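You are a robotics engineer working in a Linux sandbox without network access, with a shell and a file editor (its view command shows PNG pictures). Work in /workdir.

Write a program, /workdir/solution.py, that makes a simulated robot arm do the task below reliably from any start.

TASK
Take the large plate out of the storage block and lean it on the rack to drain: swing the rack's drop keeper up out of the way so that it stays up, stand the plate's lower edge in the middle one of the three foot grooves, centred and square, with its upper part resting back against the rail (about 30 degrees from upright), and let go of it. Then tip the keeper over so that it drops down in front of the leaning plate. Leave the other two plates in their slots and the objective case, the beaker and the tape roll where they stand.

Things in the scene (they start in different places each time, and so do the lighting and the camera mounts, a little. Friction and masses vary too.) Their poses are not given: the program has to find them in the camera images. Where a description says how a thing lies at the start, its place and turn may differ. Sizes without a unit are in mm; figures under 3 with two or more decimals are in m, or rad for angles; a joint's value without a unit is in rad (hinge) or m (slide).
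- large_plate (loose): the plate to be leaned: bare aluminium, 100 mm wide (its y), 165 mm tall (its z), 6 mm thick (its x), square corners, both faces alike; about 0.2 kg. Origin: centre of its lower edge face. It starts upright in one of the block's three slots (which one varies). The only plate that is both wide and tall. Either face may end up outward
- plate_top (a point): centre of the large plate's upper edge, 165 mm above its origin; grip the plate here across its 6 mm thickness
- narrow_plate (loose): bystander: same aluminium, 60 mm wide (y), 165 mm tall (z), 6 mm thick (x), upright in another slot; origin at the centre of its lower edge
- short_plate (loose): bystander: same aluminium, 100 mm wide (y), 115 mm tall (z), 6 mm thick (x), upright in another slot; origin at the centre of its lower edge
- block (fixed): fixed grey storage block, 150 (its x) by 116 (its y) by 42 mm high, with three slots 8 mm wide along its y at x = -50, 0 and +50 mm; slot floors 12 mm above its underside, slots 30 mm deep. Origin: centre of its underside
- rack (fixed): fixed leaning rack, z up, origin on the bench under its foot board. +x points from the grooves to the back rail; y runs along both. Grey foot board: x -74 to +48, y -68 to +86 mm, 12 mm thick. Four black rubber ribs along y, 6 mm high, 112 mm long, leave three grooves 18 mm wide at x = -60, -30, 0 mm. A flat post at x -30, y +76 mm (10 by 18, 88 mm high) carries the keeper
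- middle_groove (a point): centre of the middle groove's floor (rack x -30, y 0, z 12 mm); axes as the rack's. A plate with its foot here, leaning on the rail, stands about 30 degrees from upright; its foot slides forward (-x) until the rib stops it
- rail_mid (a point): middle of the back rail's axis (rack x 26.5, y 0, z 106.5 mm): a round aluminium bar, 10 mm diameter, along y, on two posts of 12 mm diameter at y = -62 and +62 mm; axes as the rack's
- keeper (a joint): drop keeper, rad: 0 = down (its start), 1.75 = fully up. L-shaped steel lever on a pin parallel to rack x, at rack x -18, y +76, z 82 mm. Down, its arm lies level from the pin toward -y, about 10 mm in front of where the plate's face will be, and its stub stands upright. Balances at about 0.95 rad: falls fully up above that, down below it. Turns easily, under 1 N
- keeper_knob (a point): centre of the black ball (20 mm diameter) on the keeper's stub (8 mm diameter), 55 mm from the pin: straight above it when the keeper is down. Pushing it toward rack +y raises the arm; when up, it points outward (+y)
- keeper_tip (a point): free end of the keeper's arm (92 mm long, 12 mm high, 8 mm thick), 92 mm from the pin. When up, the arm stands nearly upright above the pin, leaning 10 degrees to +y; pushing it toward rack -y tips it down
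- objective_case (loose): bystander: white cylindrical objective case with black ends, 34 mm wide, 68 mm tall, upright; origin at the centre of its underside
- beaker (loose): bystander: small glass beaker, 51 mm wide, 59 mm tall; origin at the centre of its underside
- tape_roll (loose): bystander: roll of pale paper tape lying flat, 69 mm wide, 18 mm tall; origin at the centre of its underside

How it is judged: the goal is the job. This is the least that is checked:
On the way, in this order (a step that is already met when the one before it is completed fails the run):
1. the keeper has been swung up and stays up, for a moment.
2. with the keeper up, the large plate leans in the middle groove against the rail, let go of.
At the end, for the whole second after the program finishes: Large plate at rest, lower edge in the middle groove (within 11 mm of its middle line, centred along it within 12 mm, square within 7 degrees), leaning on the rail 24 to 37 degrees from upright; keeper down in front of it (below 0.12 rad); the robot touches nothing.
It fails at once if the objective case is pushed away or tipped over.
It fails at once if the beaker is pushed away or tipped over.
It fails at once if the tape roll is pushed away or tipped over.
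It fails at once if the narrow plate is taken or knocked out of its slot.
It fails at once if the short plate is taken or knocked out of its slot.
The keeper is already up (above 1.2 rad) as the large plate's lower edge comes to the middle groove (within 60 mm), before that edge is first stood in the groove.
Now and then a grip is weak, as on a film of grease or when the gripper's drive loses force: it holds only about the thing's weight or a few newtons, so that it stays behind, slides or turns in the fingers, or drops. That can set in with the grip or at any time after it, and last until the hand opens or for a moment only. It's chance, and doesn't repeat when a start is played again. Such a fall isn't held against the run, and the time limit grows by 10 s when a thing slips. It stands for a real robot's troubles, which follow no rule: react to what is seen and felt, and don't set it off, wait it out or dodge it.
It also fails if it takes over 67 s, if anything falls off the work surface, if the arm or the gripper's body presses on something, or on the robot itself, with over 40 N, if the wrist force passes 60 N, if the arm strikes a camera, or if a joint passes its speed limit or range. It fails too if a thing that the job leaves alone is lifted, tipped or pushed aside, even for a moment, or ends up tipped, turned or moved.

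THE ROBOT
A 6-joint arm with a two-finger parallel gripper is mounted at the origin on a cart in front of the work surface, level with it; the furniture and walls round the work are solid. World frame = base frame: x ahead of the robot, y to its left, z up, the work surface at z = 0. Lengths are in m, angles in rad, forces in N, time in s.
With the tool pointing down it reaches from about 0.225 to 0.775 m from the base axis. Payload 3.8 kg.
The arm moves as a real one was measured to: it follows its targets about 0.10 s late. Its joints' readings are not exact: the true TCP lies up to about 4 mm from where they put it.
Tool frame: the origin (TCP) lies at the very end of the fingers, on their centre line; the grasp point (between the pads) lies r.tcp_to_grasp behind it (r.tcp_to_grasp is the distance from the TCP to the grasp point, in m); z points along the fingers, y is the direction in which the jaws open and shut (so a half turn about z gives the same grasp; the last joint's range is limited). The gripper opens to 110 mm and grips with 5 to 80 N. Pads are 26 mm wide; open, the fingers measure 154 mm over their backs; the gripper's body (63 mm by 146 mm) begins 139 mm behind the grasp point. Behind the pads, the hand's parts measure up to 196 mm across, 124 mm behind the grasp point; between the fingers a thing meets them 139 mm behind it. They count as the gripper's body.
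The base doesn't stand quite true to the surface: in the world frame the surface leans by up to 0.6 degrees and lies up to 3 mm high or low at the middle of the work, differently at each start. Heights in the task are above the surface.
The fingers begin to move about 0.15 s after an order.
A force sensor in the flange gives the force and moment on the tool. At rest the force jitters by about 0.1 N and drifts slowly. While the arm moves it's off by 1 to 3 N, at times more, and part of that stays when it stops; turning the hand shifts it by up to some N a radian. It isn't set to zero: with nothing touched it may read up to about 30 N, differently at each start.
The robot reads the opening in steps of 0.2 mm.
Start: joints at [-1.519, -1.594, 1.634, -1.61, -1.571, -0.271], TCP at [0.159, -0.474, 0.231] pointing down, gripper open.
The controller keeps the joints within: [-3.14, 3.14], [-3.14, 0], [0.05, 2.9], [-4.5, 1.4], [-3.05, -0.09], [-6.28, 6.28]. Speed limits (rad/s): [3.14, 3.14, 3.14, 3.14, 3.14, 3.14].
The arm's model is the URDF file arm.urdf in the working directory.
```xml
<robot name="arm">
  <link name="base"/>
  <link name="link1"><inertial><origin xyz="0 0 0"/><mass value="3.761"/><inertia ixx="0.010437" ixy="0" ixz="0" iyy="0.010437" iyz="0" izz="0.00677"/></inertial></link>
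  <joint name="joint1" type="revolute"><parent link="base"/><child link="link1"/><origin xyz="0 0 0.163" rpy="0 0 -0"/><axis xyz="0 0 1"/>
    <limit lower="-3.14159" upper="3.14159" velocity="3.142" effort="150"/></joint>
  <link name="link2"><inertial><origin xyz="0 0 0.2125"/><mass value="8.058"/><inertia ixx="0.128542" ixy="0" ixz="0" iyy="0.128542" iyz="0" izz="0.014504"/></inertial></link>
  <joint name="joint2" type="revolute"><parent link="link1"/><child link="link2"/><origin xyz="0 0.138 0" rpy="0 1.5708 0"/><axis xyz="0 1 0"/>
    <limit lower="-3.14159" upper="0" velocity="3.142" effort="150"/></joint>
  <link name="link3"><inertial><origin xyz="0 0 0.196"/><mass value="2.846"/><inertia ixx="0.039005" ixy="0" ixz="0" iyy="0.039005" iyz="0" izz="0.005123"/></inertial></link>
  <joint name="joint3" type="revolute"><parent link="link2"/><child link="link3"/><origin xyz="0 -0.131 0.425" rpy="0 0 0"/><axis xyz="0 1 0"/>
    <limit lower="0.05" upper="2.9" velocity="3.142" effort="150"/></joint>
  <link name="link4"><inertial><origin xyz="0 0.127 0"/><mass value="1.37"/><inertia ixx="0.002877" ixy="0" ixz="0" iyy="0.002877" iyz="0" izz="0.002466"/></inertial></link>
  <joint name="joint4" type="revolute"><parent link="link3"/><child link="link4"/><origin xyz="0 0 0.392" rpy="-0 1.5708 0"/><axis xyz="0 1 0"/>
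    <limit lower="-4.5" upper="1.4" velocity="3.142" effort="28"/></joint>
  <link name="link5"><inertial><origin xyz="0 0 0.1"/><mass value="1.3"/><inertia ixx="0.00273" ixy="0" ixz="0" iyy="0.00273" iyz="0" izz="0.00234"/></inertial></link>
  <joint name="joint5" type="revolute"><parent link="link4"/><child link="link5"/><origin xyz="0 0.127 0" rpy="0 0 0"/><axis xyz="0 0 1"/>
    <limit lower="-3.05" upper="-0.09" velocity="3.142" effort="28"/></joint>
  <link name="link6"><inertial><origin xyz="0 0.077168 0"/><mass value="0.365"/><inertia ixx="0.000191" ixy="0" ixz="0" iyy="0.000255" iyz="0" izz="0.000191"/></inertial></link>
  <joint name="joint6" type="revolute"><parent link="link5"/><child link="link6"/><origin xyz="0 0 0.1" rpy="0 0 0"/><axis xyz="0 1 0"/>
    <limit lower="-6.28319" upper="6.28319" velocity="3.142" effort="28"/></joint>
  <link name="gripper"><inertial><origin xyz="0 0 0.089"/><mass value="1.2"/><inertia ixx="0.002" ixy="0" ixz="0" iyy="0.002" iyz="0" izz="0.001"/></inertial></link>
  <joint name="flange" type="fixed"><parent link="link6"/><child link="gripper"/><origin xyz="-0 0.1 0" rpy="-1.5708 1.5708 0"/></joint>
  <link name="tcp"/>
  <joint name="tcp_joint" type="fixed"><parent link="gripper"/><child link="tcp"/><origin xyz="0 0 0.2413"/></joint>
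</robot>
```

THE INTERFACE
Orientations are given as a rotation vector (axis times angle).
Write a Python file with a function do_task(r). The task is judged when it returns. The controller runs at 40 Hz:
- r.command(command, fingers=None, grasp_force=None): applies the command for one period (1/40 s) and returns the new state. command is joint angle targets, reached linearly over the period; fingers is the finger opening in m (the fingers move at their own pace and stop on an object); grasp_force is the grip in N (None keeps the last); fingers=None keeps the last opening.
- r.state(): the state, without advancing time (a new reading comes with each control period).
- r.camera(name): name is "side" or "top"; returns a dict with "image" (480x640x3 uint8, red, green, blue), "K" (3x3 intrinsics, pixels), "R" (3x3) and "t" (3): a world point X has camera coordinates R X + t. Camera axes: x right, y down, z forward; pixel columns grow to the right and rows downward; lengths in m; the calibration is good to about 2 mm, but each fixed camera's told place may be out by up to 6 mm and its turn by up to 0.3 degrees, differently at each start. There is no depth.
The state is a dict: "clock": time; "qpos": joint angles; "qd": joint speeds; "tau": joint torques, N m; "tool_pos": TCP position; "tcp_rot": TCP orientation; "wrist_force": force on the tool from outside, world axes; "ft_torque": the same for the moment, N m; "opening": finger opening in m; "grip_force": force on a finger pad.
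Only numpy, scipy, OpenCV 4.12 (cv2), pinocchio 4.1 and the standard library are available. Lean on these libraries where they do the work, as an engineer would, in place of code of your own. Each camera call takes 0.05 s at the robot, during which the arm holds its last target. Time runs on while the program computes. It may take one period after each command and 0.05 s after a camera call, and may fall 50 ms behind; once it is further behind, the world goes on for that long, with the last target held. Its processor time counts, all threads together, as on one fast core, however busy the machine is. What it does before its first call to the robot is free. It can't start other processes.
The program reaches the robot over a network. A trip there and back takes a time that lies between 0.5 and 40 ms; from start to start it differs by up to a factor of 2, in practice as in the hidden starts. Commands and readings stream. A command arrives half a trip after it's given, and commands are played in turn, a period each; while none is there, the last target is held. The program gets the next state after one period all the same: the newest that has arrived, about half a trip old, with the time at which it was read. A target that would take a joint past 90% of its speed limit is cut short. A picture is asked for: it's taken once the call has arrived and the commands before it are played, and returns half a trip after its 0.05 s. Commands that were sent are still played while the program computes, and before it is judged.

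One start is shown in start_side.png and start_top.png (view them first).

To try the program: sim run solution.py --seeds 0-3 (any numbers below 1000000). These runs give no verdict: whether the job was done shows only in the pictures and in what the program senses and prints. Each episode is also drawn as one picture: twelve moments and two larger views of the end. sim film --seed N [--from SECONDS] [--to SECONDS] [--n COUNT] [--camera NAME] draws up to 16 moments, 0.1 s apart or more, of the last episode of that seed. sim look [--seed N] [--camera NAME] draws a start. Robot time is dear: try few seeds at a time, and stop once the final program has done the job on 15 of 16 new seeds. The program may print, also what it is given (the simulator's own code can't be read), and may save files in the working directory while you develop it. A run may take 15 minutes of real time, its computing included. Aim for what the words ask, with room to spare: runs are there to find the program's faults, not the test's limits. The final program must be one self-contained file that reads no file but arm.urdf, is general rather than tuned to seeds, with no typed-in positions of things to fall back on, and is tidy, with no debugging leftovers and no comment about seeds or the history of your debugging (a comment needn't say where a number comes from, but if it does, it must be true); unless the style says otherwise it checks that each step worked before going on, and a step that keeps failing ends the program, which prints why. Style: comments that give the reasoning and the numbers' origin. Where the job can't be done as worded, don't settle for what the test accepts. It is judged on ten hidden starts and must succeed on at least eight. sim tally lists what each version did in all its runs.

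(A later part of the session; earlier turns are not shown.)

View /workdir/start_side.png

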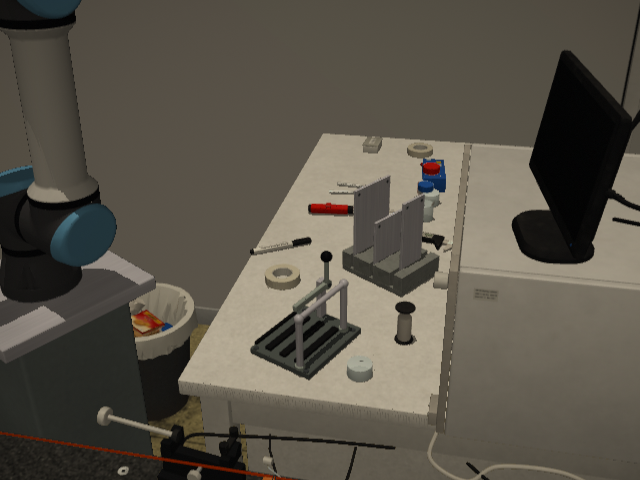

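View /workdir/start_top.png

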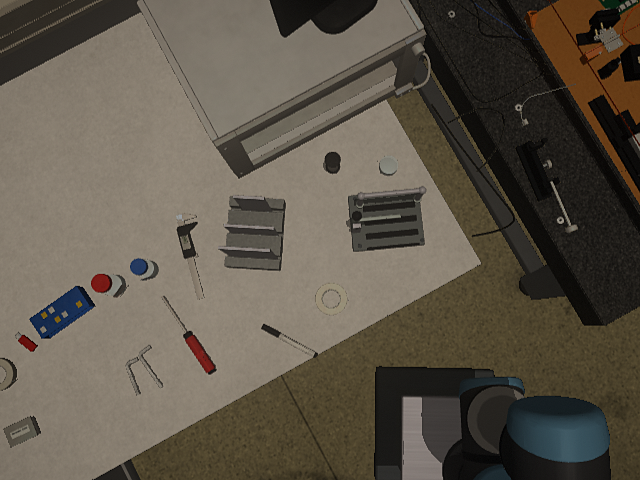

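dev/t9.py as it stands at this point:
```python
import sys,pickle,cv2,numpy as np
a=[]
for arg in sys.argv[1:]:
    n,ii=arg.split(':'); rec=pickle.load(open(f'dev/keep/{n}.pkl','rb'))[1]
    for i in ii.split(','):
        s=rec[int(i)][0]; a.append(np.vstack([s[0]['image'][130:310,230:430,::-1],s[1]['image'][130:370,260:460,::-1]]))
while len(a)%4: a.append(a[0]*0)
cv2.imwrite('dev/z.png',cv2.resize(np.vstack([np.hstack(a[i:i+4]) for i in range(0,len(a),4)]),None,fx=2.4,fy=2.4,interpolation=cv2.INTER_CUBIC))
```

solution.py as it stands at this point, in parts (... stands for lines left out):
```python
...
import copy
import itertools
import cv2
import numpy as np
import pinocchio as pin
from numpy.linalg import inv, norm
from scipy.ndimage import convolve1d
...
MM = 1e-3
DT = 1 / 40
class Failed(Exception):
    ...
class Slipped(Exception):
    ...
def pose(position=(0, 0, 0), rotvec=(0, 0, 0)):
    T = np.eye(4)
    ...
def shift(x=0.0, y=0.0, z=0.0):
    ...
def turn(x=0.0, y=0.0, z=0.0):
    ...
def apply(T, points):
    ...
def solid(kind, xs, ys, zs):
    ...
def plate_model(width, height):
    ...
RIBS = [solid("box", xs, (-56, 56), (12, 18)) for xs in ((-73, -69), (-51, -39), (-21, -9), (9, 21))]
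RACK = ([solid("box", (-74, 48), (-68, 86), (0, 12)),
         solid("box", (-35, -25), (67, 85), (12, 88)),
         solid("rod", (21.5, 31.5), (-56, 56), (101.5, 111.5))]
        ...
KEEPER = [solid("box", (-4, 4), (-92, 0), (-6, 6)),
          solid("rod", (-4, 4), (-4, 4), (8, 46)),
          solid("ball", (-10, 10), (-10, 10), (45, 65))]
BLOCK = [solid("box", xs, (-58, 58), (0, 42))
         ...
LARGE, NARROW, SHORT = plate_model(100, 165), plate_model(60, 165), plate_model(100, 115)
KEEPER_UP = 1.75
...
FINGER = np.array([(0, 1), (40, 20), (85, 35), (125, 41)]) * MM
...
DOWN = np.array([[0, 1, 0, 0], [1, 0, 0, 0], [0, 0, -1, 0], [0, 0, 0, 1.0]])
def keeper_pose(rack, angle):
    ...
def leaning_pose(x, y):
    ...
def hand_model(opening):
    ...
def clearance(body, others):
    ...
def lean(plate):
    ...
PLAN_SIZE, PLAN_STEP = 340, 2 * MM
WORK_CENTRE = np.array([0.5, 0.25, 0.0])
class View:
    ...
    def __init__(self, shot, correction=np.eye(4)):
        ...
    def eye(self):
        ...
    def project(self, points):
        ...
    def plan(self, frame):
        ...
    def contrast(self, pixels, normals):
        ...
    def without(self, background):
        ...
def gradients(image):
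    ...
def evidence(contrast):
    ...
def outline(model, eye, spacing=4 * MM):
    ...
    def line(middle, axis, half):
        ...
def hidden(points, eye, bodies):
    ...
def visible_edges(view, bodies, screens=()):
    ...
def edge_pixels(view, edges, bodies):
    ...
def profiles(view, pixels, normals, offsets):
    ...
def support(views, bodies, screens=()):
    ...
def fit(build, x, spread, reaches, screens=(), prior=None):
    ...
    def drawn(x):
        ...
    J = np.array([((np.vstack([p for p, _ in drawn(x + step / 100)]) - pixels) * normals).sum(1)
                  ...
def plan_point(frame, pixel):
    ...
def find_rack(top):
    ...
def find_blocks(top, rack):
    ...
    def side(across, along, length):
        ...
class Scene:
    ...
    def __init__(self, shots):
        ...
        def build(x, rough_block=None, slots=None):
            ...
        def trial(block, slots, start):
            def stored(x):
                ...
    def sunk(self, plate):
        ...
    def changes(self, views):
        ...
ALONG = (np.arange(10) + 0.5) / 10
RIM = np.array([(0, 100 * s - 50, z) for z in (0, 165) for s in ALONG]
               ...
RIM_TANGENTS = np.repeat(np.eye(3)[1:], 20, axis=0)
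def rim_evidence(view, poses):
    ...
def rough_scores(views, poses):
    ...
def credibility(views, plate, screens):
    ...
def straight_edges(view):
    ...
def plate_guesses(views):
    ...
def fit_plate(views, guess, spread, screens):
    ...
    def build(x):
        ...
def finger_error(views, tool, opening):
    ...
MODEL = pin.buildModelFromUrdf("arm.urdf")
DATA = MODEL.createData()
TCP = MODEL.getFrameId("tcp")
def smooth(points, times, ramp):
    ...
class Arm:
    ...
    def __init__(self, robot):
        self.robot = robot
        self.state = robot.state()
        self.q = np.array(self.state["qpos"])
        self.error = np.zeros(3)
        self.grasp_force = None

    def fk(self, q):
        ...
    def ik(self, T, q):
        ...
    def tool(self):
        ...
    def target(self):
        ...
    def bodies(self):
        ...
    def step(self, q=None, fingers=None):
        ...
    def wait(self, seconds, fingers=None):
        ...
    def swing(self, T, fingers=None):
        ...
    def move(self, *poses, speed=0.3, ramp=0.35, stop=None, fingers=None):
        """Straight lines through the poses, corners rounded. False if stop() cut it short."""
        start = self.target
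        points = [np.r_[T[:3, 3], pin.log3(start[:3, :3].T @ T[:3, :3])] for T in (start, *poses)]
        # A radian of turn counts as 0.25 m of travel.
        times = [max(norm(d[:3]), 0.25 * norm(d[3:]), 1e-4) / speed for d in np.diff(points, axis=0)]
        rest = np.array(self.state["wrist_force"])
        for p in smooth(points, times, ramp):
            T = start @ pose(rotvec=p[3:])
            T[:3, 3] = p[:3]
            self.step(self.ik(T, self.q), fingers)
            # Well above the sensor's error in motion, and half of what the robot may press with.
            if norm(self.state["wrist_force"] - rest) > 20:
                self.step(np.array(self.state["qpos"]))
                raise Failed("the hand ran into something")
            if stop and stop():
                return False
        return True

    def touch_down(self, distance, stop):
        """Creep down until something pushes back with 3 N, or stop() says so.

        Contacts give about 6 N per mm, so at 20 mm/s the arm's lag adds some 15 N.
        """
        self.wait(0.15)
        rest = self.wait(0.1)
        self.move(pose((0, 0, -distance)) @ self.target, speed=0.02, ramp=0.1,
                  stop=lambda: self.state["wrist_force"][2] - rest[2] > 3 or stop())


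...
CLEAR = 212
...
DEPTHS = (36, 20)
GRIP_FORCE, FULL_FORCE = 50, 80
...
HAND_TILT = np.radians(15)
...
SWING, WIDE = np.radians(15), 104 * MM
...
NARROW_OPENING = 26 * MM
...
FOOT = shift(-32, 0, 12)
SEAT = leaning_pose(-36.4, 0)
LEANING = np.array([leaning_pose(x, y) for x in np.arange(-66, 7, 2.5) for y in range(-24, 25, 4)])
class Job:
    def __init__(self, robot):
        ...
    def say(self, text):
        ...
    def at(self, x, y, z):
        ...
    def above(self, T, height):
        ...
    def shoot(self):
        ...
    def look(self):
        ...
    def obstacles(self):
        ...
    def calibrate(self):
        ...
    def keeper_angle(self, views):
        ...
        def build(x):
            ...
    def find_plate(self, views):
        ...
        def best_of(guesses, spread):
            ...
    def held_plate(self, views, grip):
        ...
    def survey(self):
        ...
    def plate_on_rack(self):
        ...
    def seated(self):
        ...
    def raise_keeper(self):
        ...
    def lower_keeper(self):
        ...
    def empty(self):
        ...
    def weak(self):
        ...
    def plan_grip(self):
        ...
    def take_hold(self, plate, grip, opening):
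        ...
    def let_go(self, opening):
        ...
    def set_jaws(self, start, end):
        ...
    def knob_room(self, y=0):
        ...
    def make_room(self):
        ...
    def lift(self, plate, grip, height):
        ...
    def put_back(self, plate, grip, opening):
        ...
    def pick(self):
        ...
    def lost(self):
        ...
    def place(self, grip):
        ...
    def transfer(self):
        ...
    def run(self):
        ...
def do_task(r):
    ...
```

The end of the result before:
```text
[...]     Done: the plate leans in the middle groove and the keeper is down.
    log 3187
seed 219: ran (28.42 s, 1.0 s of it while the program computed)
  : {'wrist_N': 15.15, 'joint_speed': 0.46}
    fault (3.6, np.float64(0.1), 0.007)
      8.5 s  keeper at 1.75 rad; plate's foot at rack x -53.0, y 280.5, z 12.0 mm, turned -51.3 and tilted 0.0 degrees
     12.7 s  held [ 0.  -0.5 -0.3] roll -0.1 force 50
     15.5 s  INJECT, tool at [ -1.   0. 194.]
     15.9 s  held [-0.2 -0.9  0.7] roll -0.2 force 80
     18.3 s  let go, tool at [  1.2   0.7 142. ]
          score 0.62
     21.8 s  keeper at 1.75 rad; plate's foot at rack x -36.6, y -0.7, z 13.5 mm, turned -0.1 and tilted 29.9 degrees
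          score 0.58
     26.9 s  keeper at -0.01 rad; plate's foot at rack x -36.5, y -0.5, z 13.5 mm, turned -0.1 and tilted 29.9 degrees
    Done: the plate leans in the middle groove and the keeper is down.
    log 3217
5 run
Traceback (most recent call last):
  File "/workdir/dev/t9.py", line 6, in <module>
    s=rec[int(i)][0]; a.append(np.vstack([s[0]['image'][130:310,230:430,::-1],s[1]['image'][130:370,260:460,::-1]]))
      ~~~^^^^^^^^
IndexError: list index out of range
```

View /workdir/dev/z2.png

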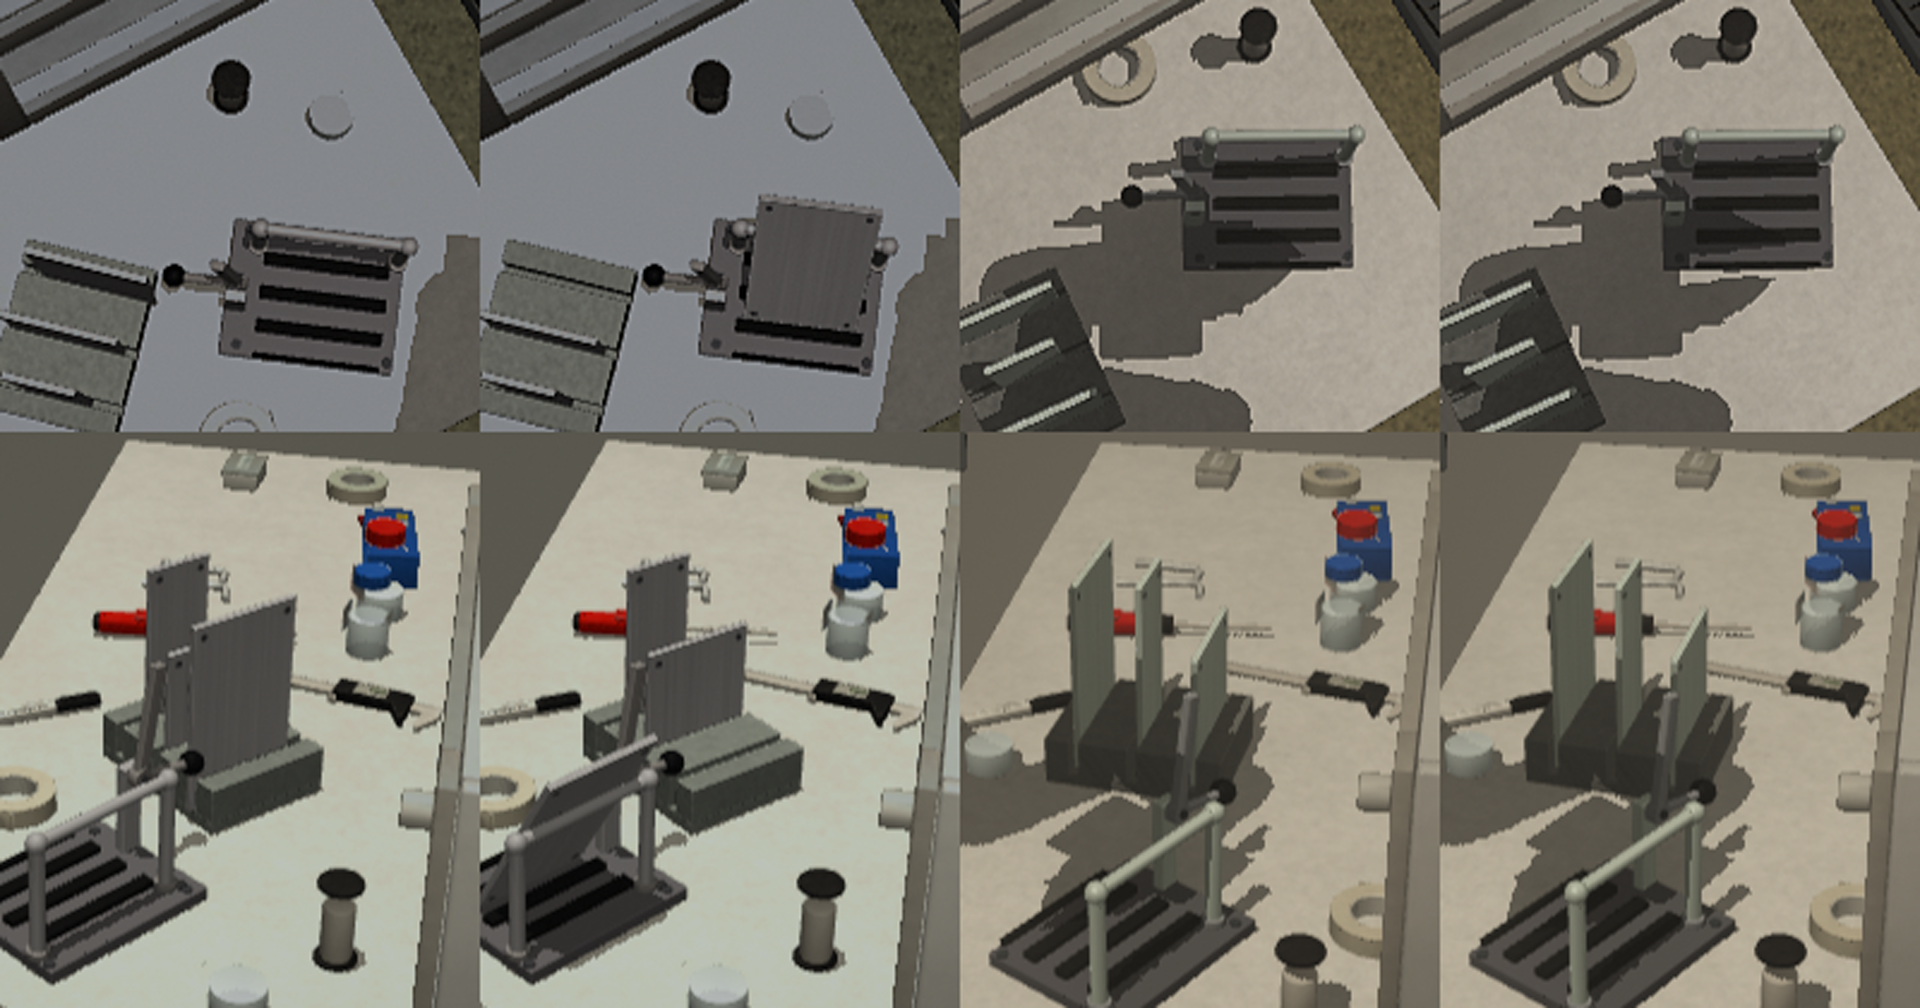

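```bash
cd /workdir; cp dev/logs/* dev/keep/; python3 dev/t9.py 3085:-1 3052:3,-2,-1; python3 - <<'E'
import pickle,numpy as np
np.set_printoptions(precision=1,suppress=True,linewidth=240)
for n,a,b in ((3187,23.6,26.5),(3217,16,18.6),(2847,14.2,17.6)):
    log=pickle.load(open(f'dev/keep/{n}.pkl','rb'))[2]; f=np.array([s['wrist_force'][2] for s in log if a<s['clock']<b]); print((f-f[10:16].mean())[::2])
E
```

View /workdir/dev/z.png

```text
[ 0.2  0.5  0.4  0.4  0.1  0.2 -0.   0.   0.2  0.2  0.2  0.   0.2  0.3  0.5  0.9  0.8  0.1  0.  -0.3 -0.1 -0.3  0.4  0.8  0.2  0.5  0.3  0.7  1.1  0.9  1.1  0.5  0.2 -0.3  0.2 -0.1  0.6  0.8  0.5  0.6  0.   0.   0.2  0.3  1.1  0.3  0.9
  0.3  0.7  3.2 13.4 14.6 14.9  4.9  1.7  1.6  1.8  1.4]
[ 0.1  0.6  0.6  0.3  0.3  0.   0.3 -0.1  0.  -0.3  0.1  0.2  0.6  0.6 -0.4 -0.5  0.1 -0.2  0.4  0.3  0.4  0.4  0.2  0.4  0.4  0.1  0.6  0.3 -0.1  0.2  0.1  0.5  0.2 -0.1 -0.1 -0.5 -0.2 -0.6 -0.6 -0.3 -0.5  0.1  0.6 -0.1 -0.1 11.7 16.2
 18.4 18.1  4.7  2.9  2.8]
[-2.7 -1.8 -0.8 -0.3 -0.1 -0.2  0.1 -0.1 -0.3  0.1 -0.   0.4 -0.4  0.4  0.5  0.   0.3 -0.2  0.3 -0.1 -0.  -0.6 -0.4 -0.1 -0.4 -0.2 -0.5 -0.4 -0.5 -0.4 -0.2 -0.  -0.2 -0.4 -0.6 -1.  -0.3 -0.2  0.4  0.4 -0.5  0.2  0.   1.1 -0.   0.5 -0.4
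 -0.1  0.5 -0.1  0.5  0.5  0.8  0.8 -0.1 -0.8 -0.6 -0.7  0.1 -0.1  0.1 -0.2 -0.6 -1.3 16.4 18.8 19.2 13.3]
```

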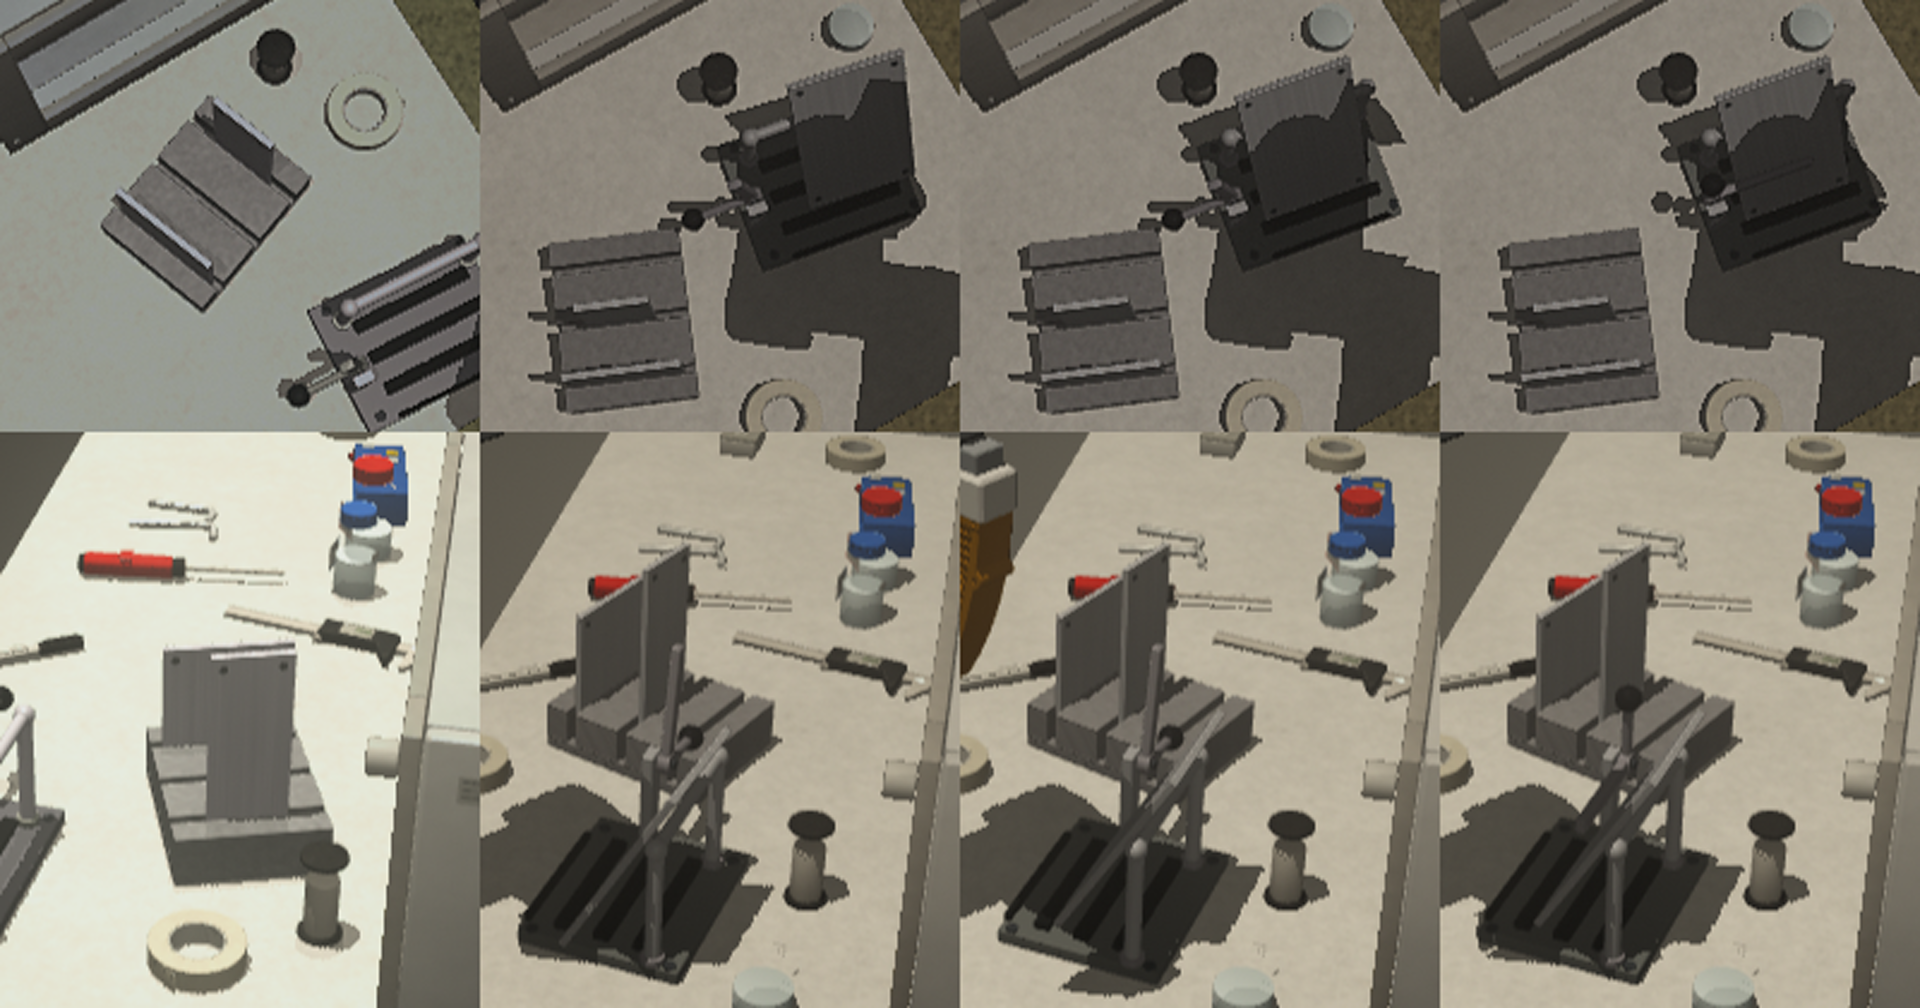

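```bash
cd /workdir; python3 - <<'E'
s=open('solution.py').read()
def rep(a,b):
    global s
    assert a in s,a
    s=s.replace(a,b)
rep('''            if stop and stop():
                return False
        return True''','''        return True''')
rep('''            # Well above the sensor's error''','''            if stop and stop():
                return False
            # Well above the sensor's error''')
rep('''pushes back with 3 N, or stop() says so.

        Contacts give about 6 N per mm, so at 20 mm/s the arm's lag adds some 15 N.''','''pushes back with 4 N, or stop() says so.

        At 20 mm/s the sensor wanders by about 1 N, and the arm's lag adds up to 15 N to a contact.''')
rep("rest[2] > 3 or","rest[2] > 4 or")
rep('''        self.error = np.zeros(3)
''','''        self.error = np.zeros(3)  # true TCP less the one the joints' readings give
''')
open('solution.py','w').write(s)
E
sed -n '1,/^# -* arm/p' solution.py; awk 'length>110' solution.py; wc -l solution.py
```

```text
"""Lean the large plate on the drying rack, behind the drop keeper.

Edge models of the rack, block and plates are fitted to both pictures at once, which also
makes the two cameras agree. The fingers are then shown to the cameras to tie the arm to that
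frame. After each step the hand stands aside, keeper and plate are looked for afresh, and the
next step is chosen from what is seen.

Poses are 4x4 matrices in m. Numbers given to shift(), solid() and Job.at() are in mm, and
the things' sizes are those of the task description.
"""
import copy
import itertools

import cv2
import numpy as np
import pinocchio as pin
from numpy.linalg import inv, norm
from scipy.ndimage import convolve1d

cv2.setNumThreads(1)
MM = 1e-3
DT = 1 / 40


class Failed(Exception):
    """A step cannot be done; the message says why."""


class Slipped(Exception):
    """The grip failed and the hand is empty; the message says how."""


# ---------------------------------------------------------------- geometry
def pose(position=(0, 0, 0), rotvec=(0, 0, 0)):
    T = np.eye(4)
    T[:3, :3] = pin.exp3(np.array(rotvec, float))
    T[:3, 3] = position
    return T


def shift(x=0.0, y=0.0, z=0.0):
    """Translation, in mm like the task's drawings."""
    return pose(np.array([x, y, z]) * MM)


def turn(x=0.0, y=0.0, z=0.0):
    return pose(rotvec=(x, y, z))


def apply(T, points):
    return points @ T[:3, :3].T + T[:3, 3]


def solid(kind, xs, ys, zs):
    """A "box", "rod" or "ball" from its extents in mm: (kind, centre, half sizes)."""
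    low, high = np.array([xs, ys, zs], float).T * MM
    return kind, (low + high) / 2, np.abs(high - low) / 2


def plate_model(width, height):
    return [solid("box", (-3, 3), (-width / 2, width / 2), (0, height))]


RIBS = [solid("box", xs, (-56, 56), (12, 18)) for xs in ((-73, -69), (-51, -39), (-21, -9), (9, 21))]
RACK = ([solid("box", (-74, 48), (-68, 86), (0, 12)),
         solid("box", (-35, -25), (67, 85), (12, 88)),
         solid("rod", (21.5, 31.5), (-56, 56), (101.5, 111.5))]
        + [solid("rod", (20.5, 32.5), (y - 6, y + 6), (14, 100)) for y in (-62, 62)]
        + RIBS)
KEEPER = [solid("box", (-4, 4), (-92, 0), (-6, 6)),
          solid("rod", (-4, 4), (-4, 4), (8, 46)),
          solid("ball", (-10, 10), (-10, 10), (45, 65))]
BLOCK = [solid("box", xs, (-58, 58), (0, 42))
         for xs in ((-75, -54), (-46, -4), (4, 46), (54, 75))]
LARGE, NARROW, SHORT = plate_model(100, 165), plate_model(60, 165), plate_model(100, 115)
KEEPER_UP = 1.75
# A finger is a wedge: (distance behind the tip, thickness), read off the side camera's pictures.
FINGER = np.array([(0, 1), (40, 20), (85, 35), (125, 41)]) * MM
# The tool pointing down, its jaws opening along x.
DOWN = np.array([[0, 1, 0, 0], [1, 0, 0, 0], [0, 0, -1, 0], [0, 0, 0, 1.0]])


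def keeper_pose(rack, angle):
    return rack @ shift(-18, 76, 82) @ turn(x=-angle)


def leaning_pose(x, y):
    """In the rack's frame, the large plate resting on the rail with its foot at x, y (mm)."""
    on_rib = any(abs(x * MM - centre[0]) < half[0] + 2 * MM for _, centre, half in RIBS)
    z = 19.5 if on_rib else 13.5
    # Its mid-plane passes 8 mm from the rail's axis: the rail's radius and half its own thickness.
    tilt = np.arctan2(26.5 - x, 106.5 - z) - np.arcsin(8 / np.hypot(26.5 - x, 106.5 - z))
    return shift(x, y, z) @ turn(y=tilt)


def hand_model(opening):
    """Boxes that enclose the gripper's body and fingers, in the tool frame."""
    half = opening / MM / 2
    parts = [solid("box", (-31.5, 31.5), (-73, 73), (-230, -158))]
    for side in (-1, 1):
        for zs, thick in (((-20, 0), 10), ((-45, -20), 22), ((-158, -45), 43)):
            parts.append(solid("box", (-13, 13), (side * half, side * (half + thick)), zs))
    return parts


def clearance(body, others):
    """Least distance from a grid of points in one body (model, pose) to the others' boxes."""
    model, T = body
    grid = np.mgrid[-1:1:7j, -1:1:7j, -1:1:7j].reshape(3, -1).T
    points = apply(T, np.vstack([centre + half * grid for _, centre, half in model]))
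    return min(norm(np.maximum(np.abs(apply(inv(B), points) - centre) - half, 0), axis=1).min()
               for parts, B in others for _, centre, half in parts)


def lean(plate):
    """The plate's tilt from upright about its lower edge, positive toward its +x."""
    return np.arctan2(-plate[2, 0], plate[2, 2])


# ------------------------------------------------------------------ vision
# Plan views cover 0.68 m square round the middle of the bench's free end, at about the top
# camera's own resolution. This only bounds the search.
PLAN_SIZE, PLAN_STEP = 340, 2 * MM
WORK_CENTRE = np.array([0.5, 0.25, 0.0])


class View:
    """One picture, with its camera's pose and the picture's edge gradients."""

    def __init__(self, shot, correction=np.eye(4)):
        self.K, self.rgb = shot["K"], shot["image"]
        told = np.eye(4)
        told[:3, :3], told[:3, 3] = shot["R"], shot["t"]
        self.T = correction @ told
        # Logarithmic, so that an edge is about as strong in shadow as in the light.
        self.grey = np.log(cv2.cvtColor(self.rgb, cv2.COLOR_RGB2GRAY).astype(np.float32) + 25)
        self.gx, self.gy = gradients(self.grey)

    @property
    def eye(self):
        return inv(self.T)[:3, 3]

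    def project(self, points):
        c = apply(self.T, points) @ self.K.T
        return c[..., :2] / c[..., 2:]

    def plan(self, frame):
        """The picture redrawn on the xy plane of a frame, centred on its origin."""
        corner = -PLAN_SIZE * PLAN_STEP / 2
        grid = np.array([[PLAN_STEP, 0, corner], [0, PLAN_STEP, corner], [0, 0, 1]])
        return cv2.warpPerspective(
            self.grey, self.K @ (self.T @ frame)[:3, [0, 1, 3]] @ grid, (PLAN_SIZE, PLAN_SIZE),
            flags=cv2.INTER_LINEAR | cv2.WARP_INVERSE_MAP, borderMode=cv2.BORDER_REPLICATE)

    def contrast(self, pixels, normals):
        """Strength of edges with the given normals, at a 2-D array of pixels."""
        at = pixels.astype(np.float32)
        gx, gy = (cv2.remap(g, at, None, cv2.INTER_LINEAR) for g in (self.gx, self.gy))
        across = np.abs(gx * normals[..., 0] + gy * normals[..., 1])
        along = np.abs(gx * normals[..., 1] - gy * normals[..., 0])
        return np.maximum(across - along, 0)

    def without(self, background):
        """This view, less the edges that the background view also has."""
        new = np.hypot(self.gx - background.gx, self.gy - background.gy) > np.hypot(self.gx, self.gy) / 2
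        view = copy.copy(self)
        view.gx, view.gy = self.gx * new, self.gy * new
        return view


def gradients(image):
    return [cv2.Sobel(image, cv2.CV_32F, *d, scale=1 / 8) for d in ((1, 0), (0, 1))]


def evidence(contrast):
    """Contrast squashed to 0..1, so that a few very strong edges cannot outvote the rest."""
    return contrast / (contrast + 0.04)


def outline(model, eye, spacing=4 * MM):
    """Points and tangents along the model's edges that face the eye."""
    points, tangents = [], []

    def line(middle, axis, half):
        n = max(1, int(2 * half / spacing))
        direction = np.eye(3)[axis]
        points.append(middle + np.outer((np.arange(n) + 0.5) / n * 2 - 1, direction * half))
        tangents.append(np.tile(direction, (n, 1)))

    for kind, centre, half in model:
        sight = eye - centre
        if kind == "box":
            for k, si, sj in itertools.product(range(3), (-1, 1), (-1, 1)):
                i, j = (k + 1) % 3, (k + 2) % 3
                if si * sight[i] > half[i] or sj * sight[j] > half[j]:
                    middle = centre.copy()
                    middle[[i, j]] += si * half[i], sj * half[j]
                    line(middle, k, half[k])
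        elif kind == "rod":
            k = half.argmax()
            side = np.cross(np.eye(3)[k], sight)
            for sign in (-1, 1):
                line(centre + sign * side * half.min() / norm(side), k, half[k])
        else:
            u, v = np.linalg.svd(sight[None])[2][1:]
            a = np.linspace(0, 2 * np.pi, 20, endpoint=False)[:, None]
            points.append(centre + half[0] * (np.cos(a) * u + np.sin(a) * v))
            tangents.append(np.cos(a) * v - np.sin(a) * u)
    return np.vstack(points), np.vstack(tangents)


def hidden(points, eye, bodies):
    """Which points the bodies hide from the eye (ray against box, by slabs)."""
    out = np.zeros(len(points), bool)
    for model, T in bodies:
        back = inv(T)
        start = apply(back, points)
        ray = apply(back, eye) - start + 1e-12
        for kind, centre, half in model:
            # Shrunk, so that a solid does not hide its own outline.
            core = half - 0.3 * MM if kind == "box" else np.where(half > half.min(), half, 0.55 * half)
            a, b = (centre - core - start) / ray, (centre + core - start) / ray
            near, far = np.minimum(a, b).max(1), np.maximum(a, b).min(1)
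            out |= (near < far) & (far > 0)
    return out


def visible_edges(view, bodies, screens=()):
    """For each body (model, pose), its visible edge points and tangents in its own frame."""
    eye, edges = view.eye, []
    for model, T in bodies:
        points, tangents = outline(model, apply(inv(T), eye))
        keep = ~hidden(apply(T, points), eye, [*bodies, *screens])
        edges.append((points[keep], tangents[keep]))
    return edges


def edge_pixels(view, edges, bodies):
    """Where those edge points fall in the picture, and the edges' normals there."""
    points = np.vstack([apply(T, p) for (p, _), (_, T) in zip(edges, bodies)])
    tangents = np.vstack([t @ T[:3, :3].T for (_, t), (_, T) in zip(edges, bodies)])
    pixels = view.project(points)
    d = view.project(points + tangents * MM) - pixels
    d /= norm(d, axis=1, keepdims=True) + 1e-9
    return pixels, d[:, ::-1] * (-1, 1)


def profiles(view, pixels, normals, offsets):
    """Edge contrast at the given pixel offsets across each edge point."""
    if not len(pixels):
        return np.zeros((0, len(offsets)))
    normals = normals[:, None]
    return view.contrast(pixels[:, None] + offsets[:, None] * normals, normals)


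def support(views, bodies, screens=()):
    """The pictures' evidence, 0..1, for each visible edge point of the bodies."""
    found = [profiles(v, *edge_pixels(v, visible_edges(v, bodies, screens), bodies),
                      np.array([-0.7, 0, 0.7])).max(1) for v in views]
    return evidence(np.concatenate(found))


def fit(build, x, spread, reaches, screens=(), prior=None):
    """Gauss-Newton fit of model edges to picture edges.

    build(x) gives (views, bodies). spread is each parameter's standard deviation about
    prior (0 holds it fixed); reaches lists how many pixels each round looks across an edge.
    """
    x, spread = np.array(x, float), np.array(spread, float)
    prior = x.copy() if prior is None else prior
    free = np.flatnonzero(spread)
    views, bodies = build(x)
    edges = [visible_edges(v, bodies, screens) for v in views]

    def drawn(x):
        views, bodies = build(x)
        return [edge_pixels(v, e, bodies) for v, e in zip(views, edges)]

    pixels, normals = map(np.vstack, zip(*drawn(x)))
    J = np.array([((np.vstack([p for p, _ in drawn(x + step / 100)]) - pixels) * normals).sum(1)
                  for step in np.diag(spread)[free]]).T * 100
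    for reach in reaches:
        offsets = np.arange(-reach - 0.5, reach + 0.51, 0.25)
        c = np.vstack([profiles(v, *d, offsets) for v, d in zip(views, drawn(x))])
        peaks = (c[:, 1:-1] >= c[:, :-2]) & (c[:, 1:-1] > c[:, 2:])
        score = peaks * evidence(c[:, 1:-1]) * np.exp(-(offsets[1:-1] / reach) ** 2)
        miss = offsets[1:-1][score.argmax(1)]
        # Cauchy weights; halved because neighbouring points share their errors.
        weight = np.sqrt(score.max(1) / (1 + (2 * miss / reach) ** 2)) / 2
        A = np.vstack([J * weight[:, None], np.eye(len(free))])
        b = np.r_[miss * weight, (prior - x)[free] / spread[free]]
        x[free] += np.linalg.lstsq(A, b, rcond=None)[0] * spread[free]
    return x


def plan_point(frame, pixel):
    return frame @ pose([*((np.array(pixel) - PLAN_SIZE / 2) * PLAN_STEP), 0])


def find_rack(top):
    """Rough rack pose: correlate the plan view with black ribs on a grey board on a pale bench."""
    x, y = np.meshgrid(np.arange(-80, 55, 2), np.arange(-74, 93, 2))
    template = np.full(x.shape, 2, np.float32)
    template[(x > -74) & (x < 48) & (y > -68) & (y < 86)] = 1.2
    for _, centre, half in RIBS:
        template[(np.abs(x * MM - centre[0]) <= half[0] + 1e-6) & (np.abs(y) < 56)] = 0
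    found = []
    for yaw in np.radians(np.arange(-90, 90, 3)):
        frame = pose(WORK_CENTRE, (0, 0, yaw))
        match = cv2.matchTemplate(top.plan(frame @ shift(z=16)), template, cv2.TM_CCOEFF_NORMED)
        _, score, _, pixel = cv2.minMaxLoc(match)
        found.append((score, plan_point(frame, pixel) @ shift(80, 74)))
    score, rack = max(found, key=lambda f: f[0])
    if score < 0.5:
        raise Failed("the rack is not to be seen")
    return rack


def find_blocks(top, rack):
    """Up to three rough block poses: dark rectangles of its size, away from the rack."""
    def side(across, along, length):
        edge = evidence(np.maximum(across - np.abs(along), 0))
        return cv2.blur(cv2.dilate(edge, np.ones((3, 3))), length)

    found = []
    for yaw in np.radians(np.arange(-90, 90, 2)):
        frame = pose(WORK_CENTRE, (0, 0, yaw))
        gx, gy = gradients(top.plan(frame @ shift(z=42)))
        # The block's top is 75 by 58 plan pixels.
        score = sum(np.roll(side(s * gx, gy, (1, 58)), -s * 38, 1)
                    + np.roll(side(s * gy, gx, (75, 1)), -s * 29, 0) for s in (-1, 1)) / 4
        board = (inv(frame) @ rack @ shift(-13, 9))[:2, 3] / PLAN_STEP + PLAN_SIZE / 2
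        cv2.circle(score, board.astype(int).tolist(), 55, 0, -1)
        _, best, _, pixel = cv2.minMaxLoc(score)
        found.append((best, plan_point(frame, pixel)))
    found.sort(key=lambda f: -f[0])
    blocks = []
    for score, T in found:
        if score > found[0][0] - 0.15 and all(
                norm(T[:3, 3] - B[:3, 3]) > 8 * MM or norm(T[:3, 0] - B[:3, 0]) > 0.1 for B in blocks):
            blocks.append(T)
    return blocks[:3]


class Scene:
    """Rack, block and plates, and corrections that make the two cameras agree about them."""

    def __init__(self, shots):
        views = [View(s) for s in shots]
        told = [v.T for v in views]
        rough_rack = find_rack(views[0])
        # Parameters: 6 for each camera, the bench's height and lean, x, y and yaw of rack
        # and block, and each plate's place along its slot. The spreads of cameras and bench
        # are about half the task's limits.
        spread = np.array(([3 * MM] * 3 + [0.0025] * 3) * 2 + [2 * MM, 0.005, 0.005]
                          + [0.02, 0.02, 0.1] * 2 + [4 * MM] * 3)
        index = np.arange(len(spread))
        zero = np.zeros(len(spread))

        def build(x, rough_block=None, slots=None):
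            self.corrections = [pose(x[i:i + 3], x[i + 3:i + 6]) for i in (0, 6)]
            for view, correction, T in zip(views, self.corrections, told):
                view.T = correction @ T
            bench = pose(WORK_CENTRE + [0, 0, x[12]], (x[13], x[14], 0)) @ pose(-WORK_CENTRE)
            rack = bench @ rough_rack @ pose((x[15], x[16], 0), (0, 0, x[17]))
            bodies = [(RACK, rack), (KEEPER, keeper_pose(rack, 0))]
            if slots:
                block = bench @ rough_block @ pose((x[18], x[19], 0), (0, 0, x[20]))
                bodies.append((BLOCK, block))
                for model, slot, y in zip((LARGE, NARROW, SHORT), slots, x[21:]):
                    bodies.append((model, block @ shift(slot, y / MM, 12)))
            return views, bodies

        # The rack from above; then swing the side camera on to it; then both together.
        x = fit(lambda x: (views[:1], build(x)[1]), zero,
                spread * (index >= 15) * (index < 18), (3, 2, 2, 1.5))
        rack_bodies = build(x)[1]
        side = views[1]
        pixels, normals = edge_pixels(side, visible_edges(side, rack_bodies), rack_bodies)
        moves = np.mgrid[-20:21, -20:21].reshape(2, -1).T
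        du, dv = moves[evidence(side.contrast(pixels + moves[:, None], normals)).sum(1).argmax()]
        x[9:11] = np.array([-dv, du]) / side.K[0, 0]
        x = fit(build, x, spread * (index < 18), (3, 2, 2, 1.5), prior=zero)
        rack_bodies = build(x)[1]

        def trial(block, slots, start):
            def stored(x):
                return views, build(x, block, slots)[1][2:]
            y = fit(stored, start, spread * (index >= 18), (3, 3, 2, 1.5), rack_bodies, zero)
            return (support(*stored(y), rack_bodies) - 0.35).sum(), block, slots, y

        # Every order of the plates is tried. The best is fitted again from starts to either
        # side, because the close parallel edges of plates and slots can trap a fit.
        trials = [trial(block, slots, x) for block in find_blocks(views[0], rough_rack)
                  for slots in itertools.permutations((-50, 0, 50))]
        _, block, slots, x = max(trials, key=lambda t: t[0])
        trials += [trial(block, slots, x + (index == i) * step * MM)
                   for i in (18, 19) for step in (-4, 4)]
        _, block, slots, x = max(trials, key=lambda t: t[0])
        x = fit(lambda x: build(x, block, slots), x, spread, (2, 1.5, 1.5, 1), prior=zero)
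        bodies = build(x, block, slots)[1]
        if support(views, bodies[2:], bodies[:2]).mean() < 0.4:
            raise Failed("the block and its plates are not to be seen")
        self.rack, _, self.block, self.plate, narrow, short = (T for _, T in bodies)
        self.fixed = [(RACK, self.rack), (BLOCK, self.block), (NARROW, narrow), (SHORT, short)]

        # The first pictures with the large plate's edges wiped out show what is not the plate.
        self.backgrounds = views
        for view in views:
            corners = itertools.product((-3, 3), (-50, 50), (30, 165))
            hull = cv2.convexHull(view.project(apply(self.plate, np.array(list(corners)) * MM)).astype(np.float32))
            mask = cv2.fillConvexPoly(np.zeros(view.grey.shape, np.uint8), hull.round().astype(np.int32), 1)
            wiped = cv2.dilate(mask, np.ones((5, 5))) > 0
            view.gx[wiped] = view.gy[wiped] = 0

    def sunk(self, plate):
        """Whether this pose puts the large plate's rim over 3 mm into the bench or a fixed thing."""
        rim = apply(plate, RIM)
        return apply(inv(self.rack), rim)[:, 2].min() < -3 * MM or any(
            (np.abs(apply(inv(T), rim) - centre) < half - 3 * MM).all(1).any()
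            for model, T in self.fixed for _, centre, half in model)

    def changes(self, views):
        return [view.without(background) for view, background in zip(views, self.backgrounds)]


# The large plate's mid-plane outline: 10 points on each of its four edges.
ALONG = (np.arange(10) + 0.5) / 10
RIM = np.array([(0, 100 * s - 50, z) for z in (0, 165) for s in ALONG]
               + [(0, y, 165 * s) for y in (-50, 50) for s in ALONG]) * MM
RIM_TANGENTS = np.repeat(np.eye(3)[1:], 20, axis=0)


def rim_evidence(view, poses):
    """Edge evidence at each RIM point, for many poses at once and ignoring what hides it."""
    pixels, ahead = (view.project(p @ poses[:, :3, :3].transpose(0, 2, 1) + poses[:, None, :3, 3])
                     for p in (RIM, RIM + RIM_TANGENTS * MM))
    normals = (ahead - pixels)[..., ::-1] * (-1, 1)
    normals /= norm(normals, axis=2, keepdims=True) + 1e-9
    # The faces lie up to 2 pixels to either side of the mid-plane.
    return evidence(np.max([view.contrast(pixels + k * normals, normals) for k in (-1.5, 0, 1.5)], 0))


def rough_scores(views, poses):
    return np.mean([rim_evidence(view, poses) for view in views], (0, 2))


def credibility(views, plate, screens):
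    """Evidence for the weaker half of the plate's visible edges in all views.

    Shadows and clutter often line up with some edges of a wrong pose, but seldom with all.
    """
    edges = []
    for view in views:
        seen = ~hidden(apply(plate, RIM), view.eye, screens).reshape(4, -1)
        found = rim_evidence(view, plate[None]).reshape(4, -1)
        edges += [f[s].mean() for f, s in zip(found, seen) if s.sum() >= 3]
    return np.mean(sorted(edges)[:len(edges) // 2]) if len(edges) >= 4 else 0.0


def straight_edges(view):
    """End pixels of the line segments that the view's gradients bear out."""
    grey = cv2.normalize(view.grey, None, 0, 255, cv2.NORM_MINMAX, cv2.CV_8U)
    ends = cv2.createLineSegmentDetector().detect(grey)[0].reshape(-1, 2, 2)
    ends = ends[norm(ends[:, 1] - ends[:, 0], axis=1) > 15]
    d = ends[:, 1:] - ends[:, :1]
    pixels = ends[:, :1] + np.linspace(0.1, 0.9, 9)[:, None] * d
    normals = d[..., ::-1] * (-1, 1) / norm(d, axis=2, keepdims=True)
    return ends[evidence(view.contrast(pixels, normals)).mean(1) > 0.3]


def plate_guesses(views):
    """Poses for a plate that may lie anywhere.

    Line segments of the two views are triangulated in pairs. Taking one as an edge of the
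    plate, with a corner at either end, leaves only the turn about that edge to be scanned.
    """
    rays = [np.insert(straight_edges(v), 2, 1, axis=2) @ inv(v.K).T @ v.T[:3, :3] for v in views]
    turns = np.array([turn(y=a) for a in np.radians(np.arange(0, 360, 4))])
    hinged = np.vstack([turns @ shift(y=50), turns @ shift(0, 165, 50) @ turn(x=np.pi / 2)])
    found = []
    for i, j in ((0, 1), (1, 0)):
        eye, other_eye = views[i].eye, views[j].eye
        for other in rays[j]:
            plane = np.cross(*other)
            ends = eye + rays[i] * ((other_eye - eye) @ plane / (rays[i] @ plane))[..., None]
            middles, lengths = ends.mean(1), norm(ends[:, 1] - ends[:, 0], axis=1)
            within = np.cross(other, middles[:, None] - other_eye) @ plane * (1, -1) > 0
            likely = (within.all(1) & (lengths > 0.05) & (lengths < 0.18) & (middles[:, 2] > -0.01)
                      & (middles[:, 2] < 0.25) & (norm(middles - WORK_CENTRE, axis=1) < 0.35))
            for a, b in [*ends[likely], *ends[likely, ::-1]]:
                poses = pose(a, pin.log3(pin.Quaternion.FromTwoVectors(np.eye(3)[1], b - a).matrix())) @ hinged
                scores = rough_scores(views, poses) * (poses[:, 2, 3] + 0.165 * poses[:, 2, 2] > -0.015)
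                found.append((scores.max(), poses[scores.argmax()]))
    return [T for _, T in sorted(found, key=lambda f: -f[0])[:20]]


def fit_plate(views, guess, spread, screens):
    """The large plate's pose near a guess, and the evidence for each of its visible edge points."""
    def build(x):
        return views, [(LARGE, guess @ shift(z=82.5) @ pose(x[:3], x[3:]) @ shift(z=-82.5))]

    _, bodies = build(fit(build, np.zeros(6), spread, (4, 3, 2, 1.5, 1.5), screens))
    return bodies[0][1], support(views, bodies, screens)


def finger_error(views, tool, opening):
    """Where the cameras see the orange finger tips, less where the joints put them.

    None if either camera misses them. The search reaches 14 pixels, over 20 mm.
    """
    zoom, reach = 4, 14
    A, b = [], []
    for view in views:
        fingers = [view.project(apply(tool, np.array(
            [(x, side * (opening / 2 + y), -back) for back, thick in FINGER
             for x in (-13 * MM, 13 * MM) for y in (0, thick)]))) for side in (-1, 1)]
        tips = np.vstack([f[:8] for f in fingers])
        low, high = np.floor(tips.min(0) - 5).astype(int), np.ceil(tips.max(0) + 5).astype(int)
        template = np.zeros((high - low)[::-1] * zoom, np.uint8)
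        for f in fingers:
            hull = cv2.convexHull(np.round(((f - low + 0.5) * zoom - 0.5) * 16).astype(np.int32))
            cv2.fillConvexPoly(template, hull, 1, shift=4)
        window = cv2.getRectSubPix(view.rgb, (high - low + 2 * reach).tolist(),
                                   ((low + high - 1) / 2).tolist())
        red, green, blue = cv2.split(cv2.resize(window, None, fx=zoom, fy=zoom).astype(np.float32))
        # Green is needed too, which leaves out red things. Glare pales the colour, so the
        # threshold lies midway between the window's own background and fingers.
        orange = (np.minimum(red, 1.7 * green) - blue) / (red + 10)
        pale, full = np.percentile(orange, (25, 92)).tolist()
        orange = np.clip(((orange - pale) / (full - pale + 1e-6) - 0.45) * 4 + 0.5, 0, 1)
        match = cv2.matchTemplate(orange, template.astype(np.float32), cv2.TM_CCOEFF_NORMED)
        _, score, _, pixel = cv2.minMaxLoc(match)
        if score < 0.75:
            return None
        tip = tool[:3, 3]
        A.append((view.project(tip + np.eye(3) * MM) - view.project(tip)).T)
        b.append(np.array(pixel) / zoom - reach)
    return np.linalg.lstsq(np.vstack(A), np.concatenate(b), rcond=None)[0] * MM


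# --------------------------------------------------------------------- arm
            hull = cv2.convexHull(view.project(apply(self.plate, np.array(list(corners)) * MM)).astype(np.float32))
                poses = pose(a, pin.log3(pin.Quaternion.FromTwoVectors(np.eye(3)[1], b - a).matrix())) @ hinged
977 solution.py
```

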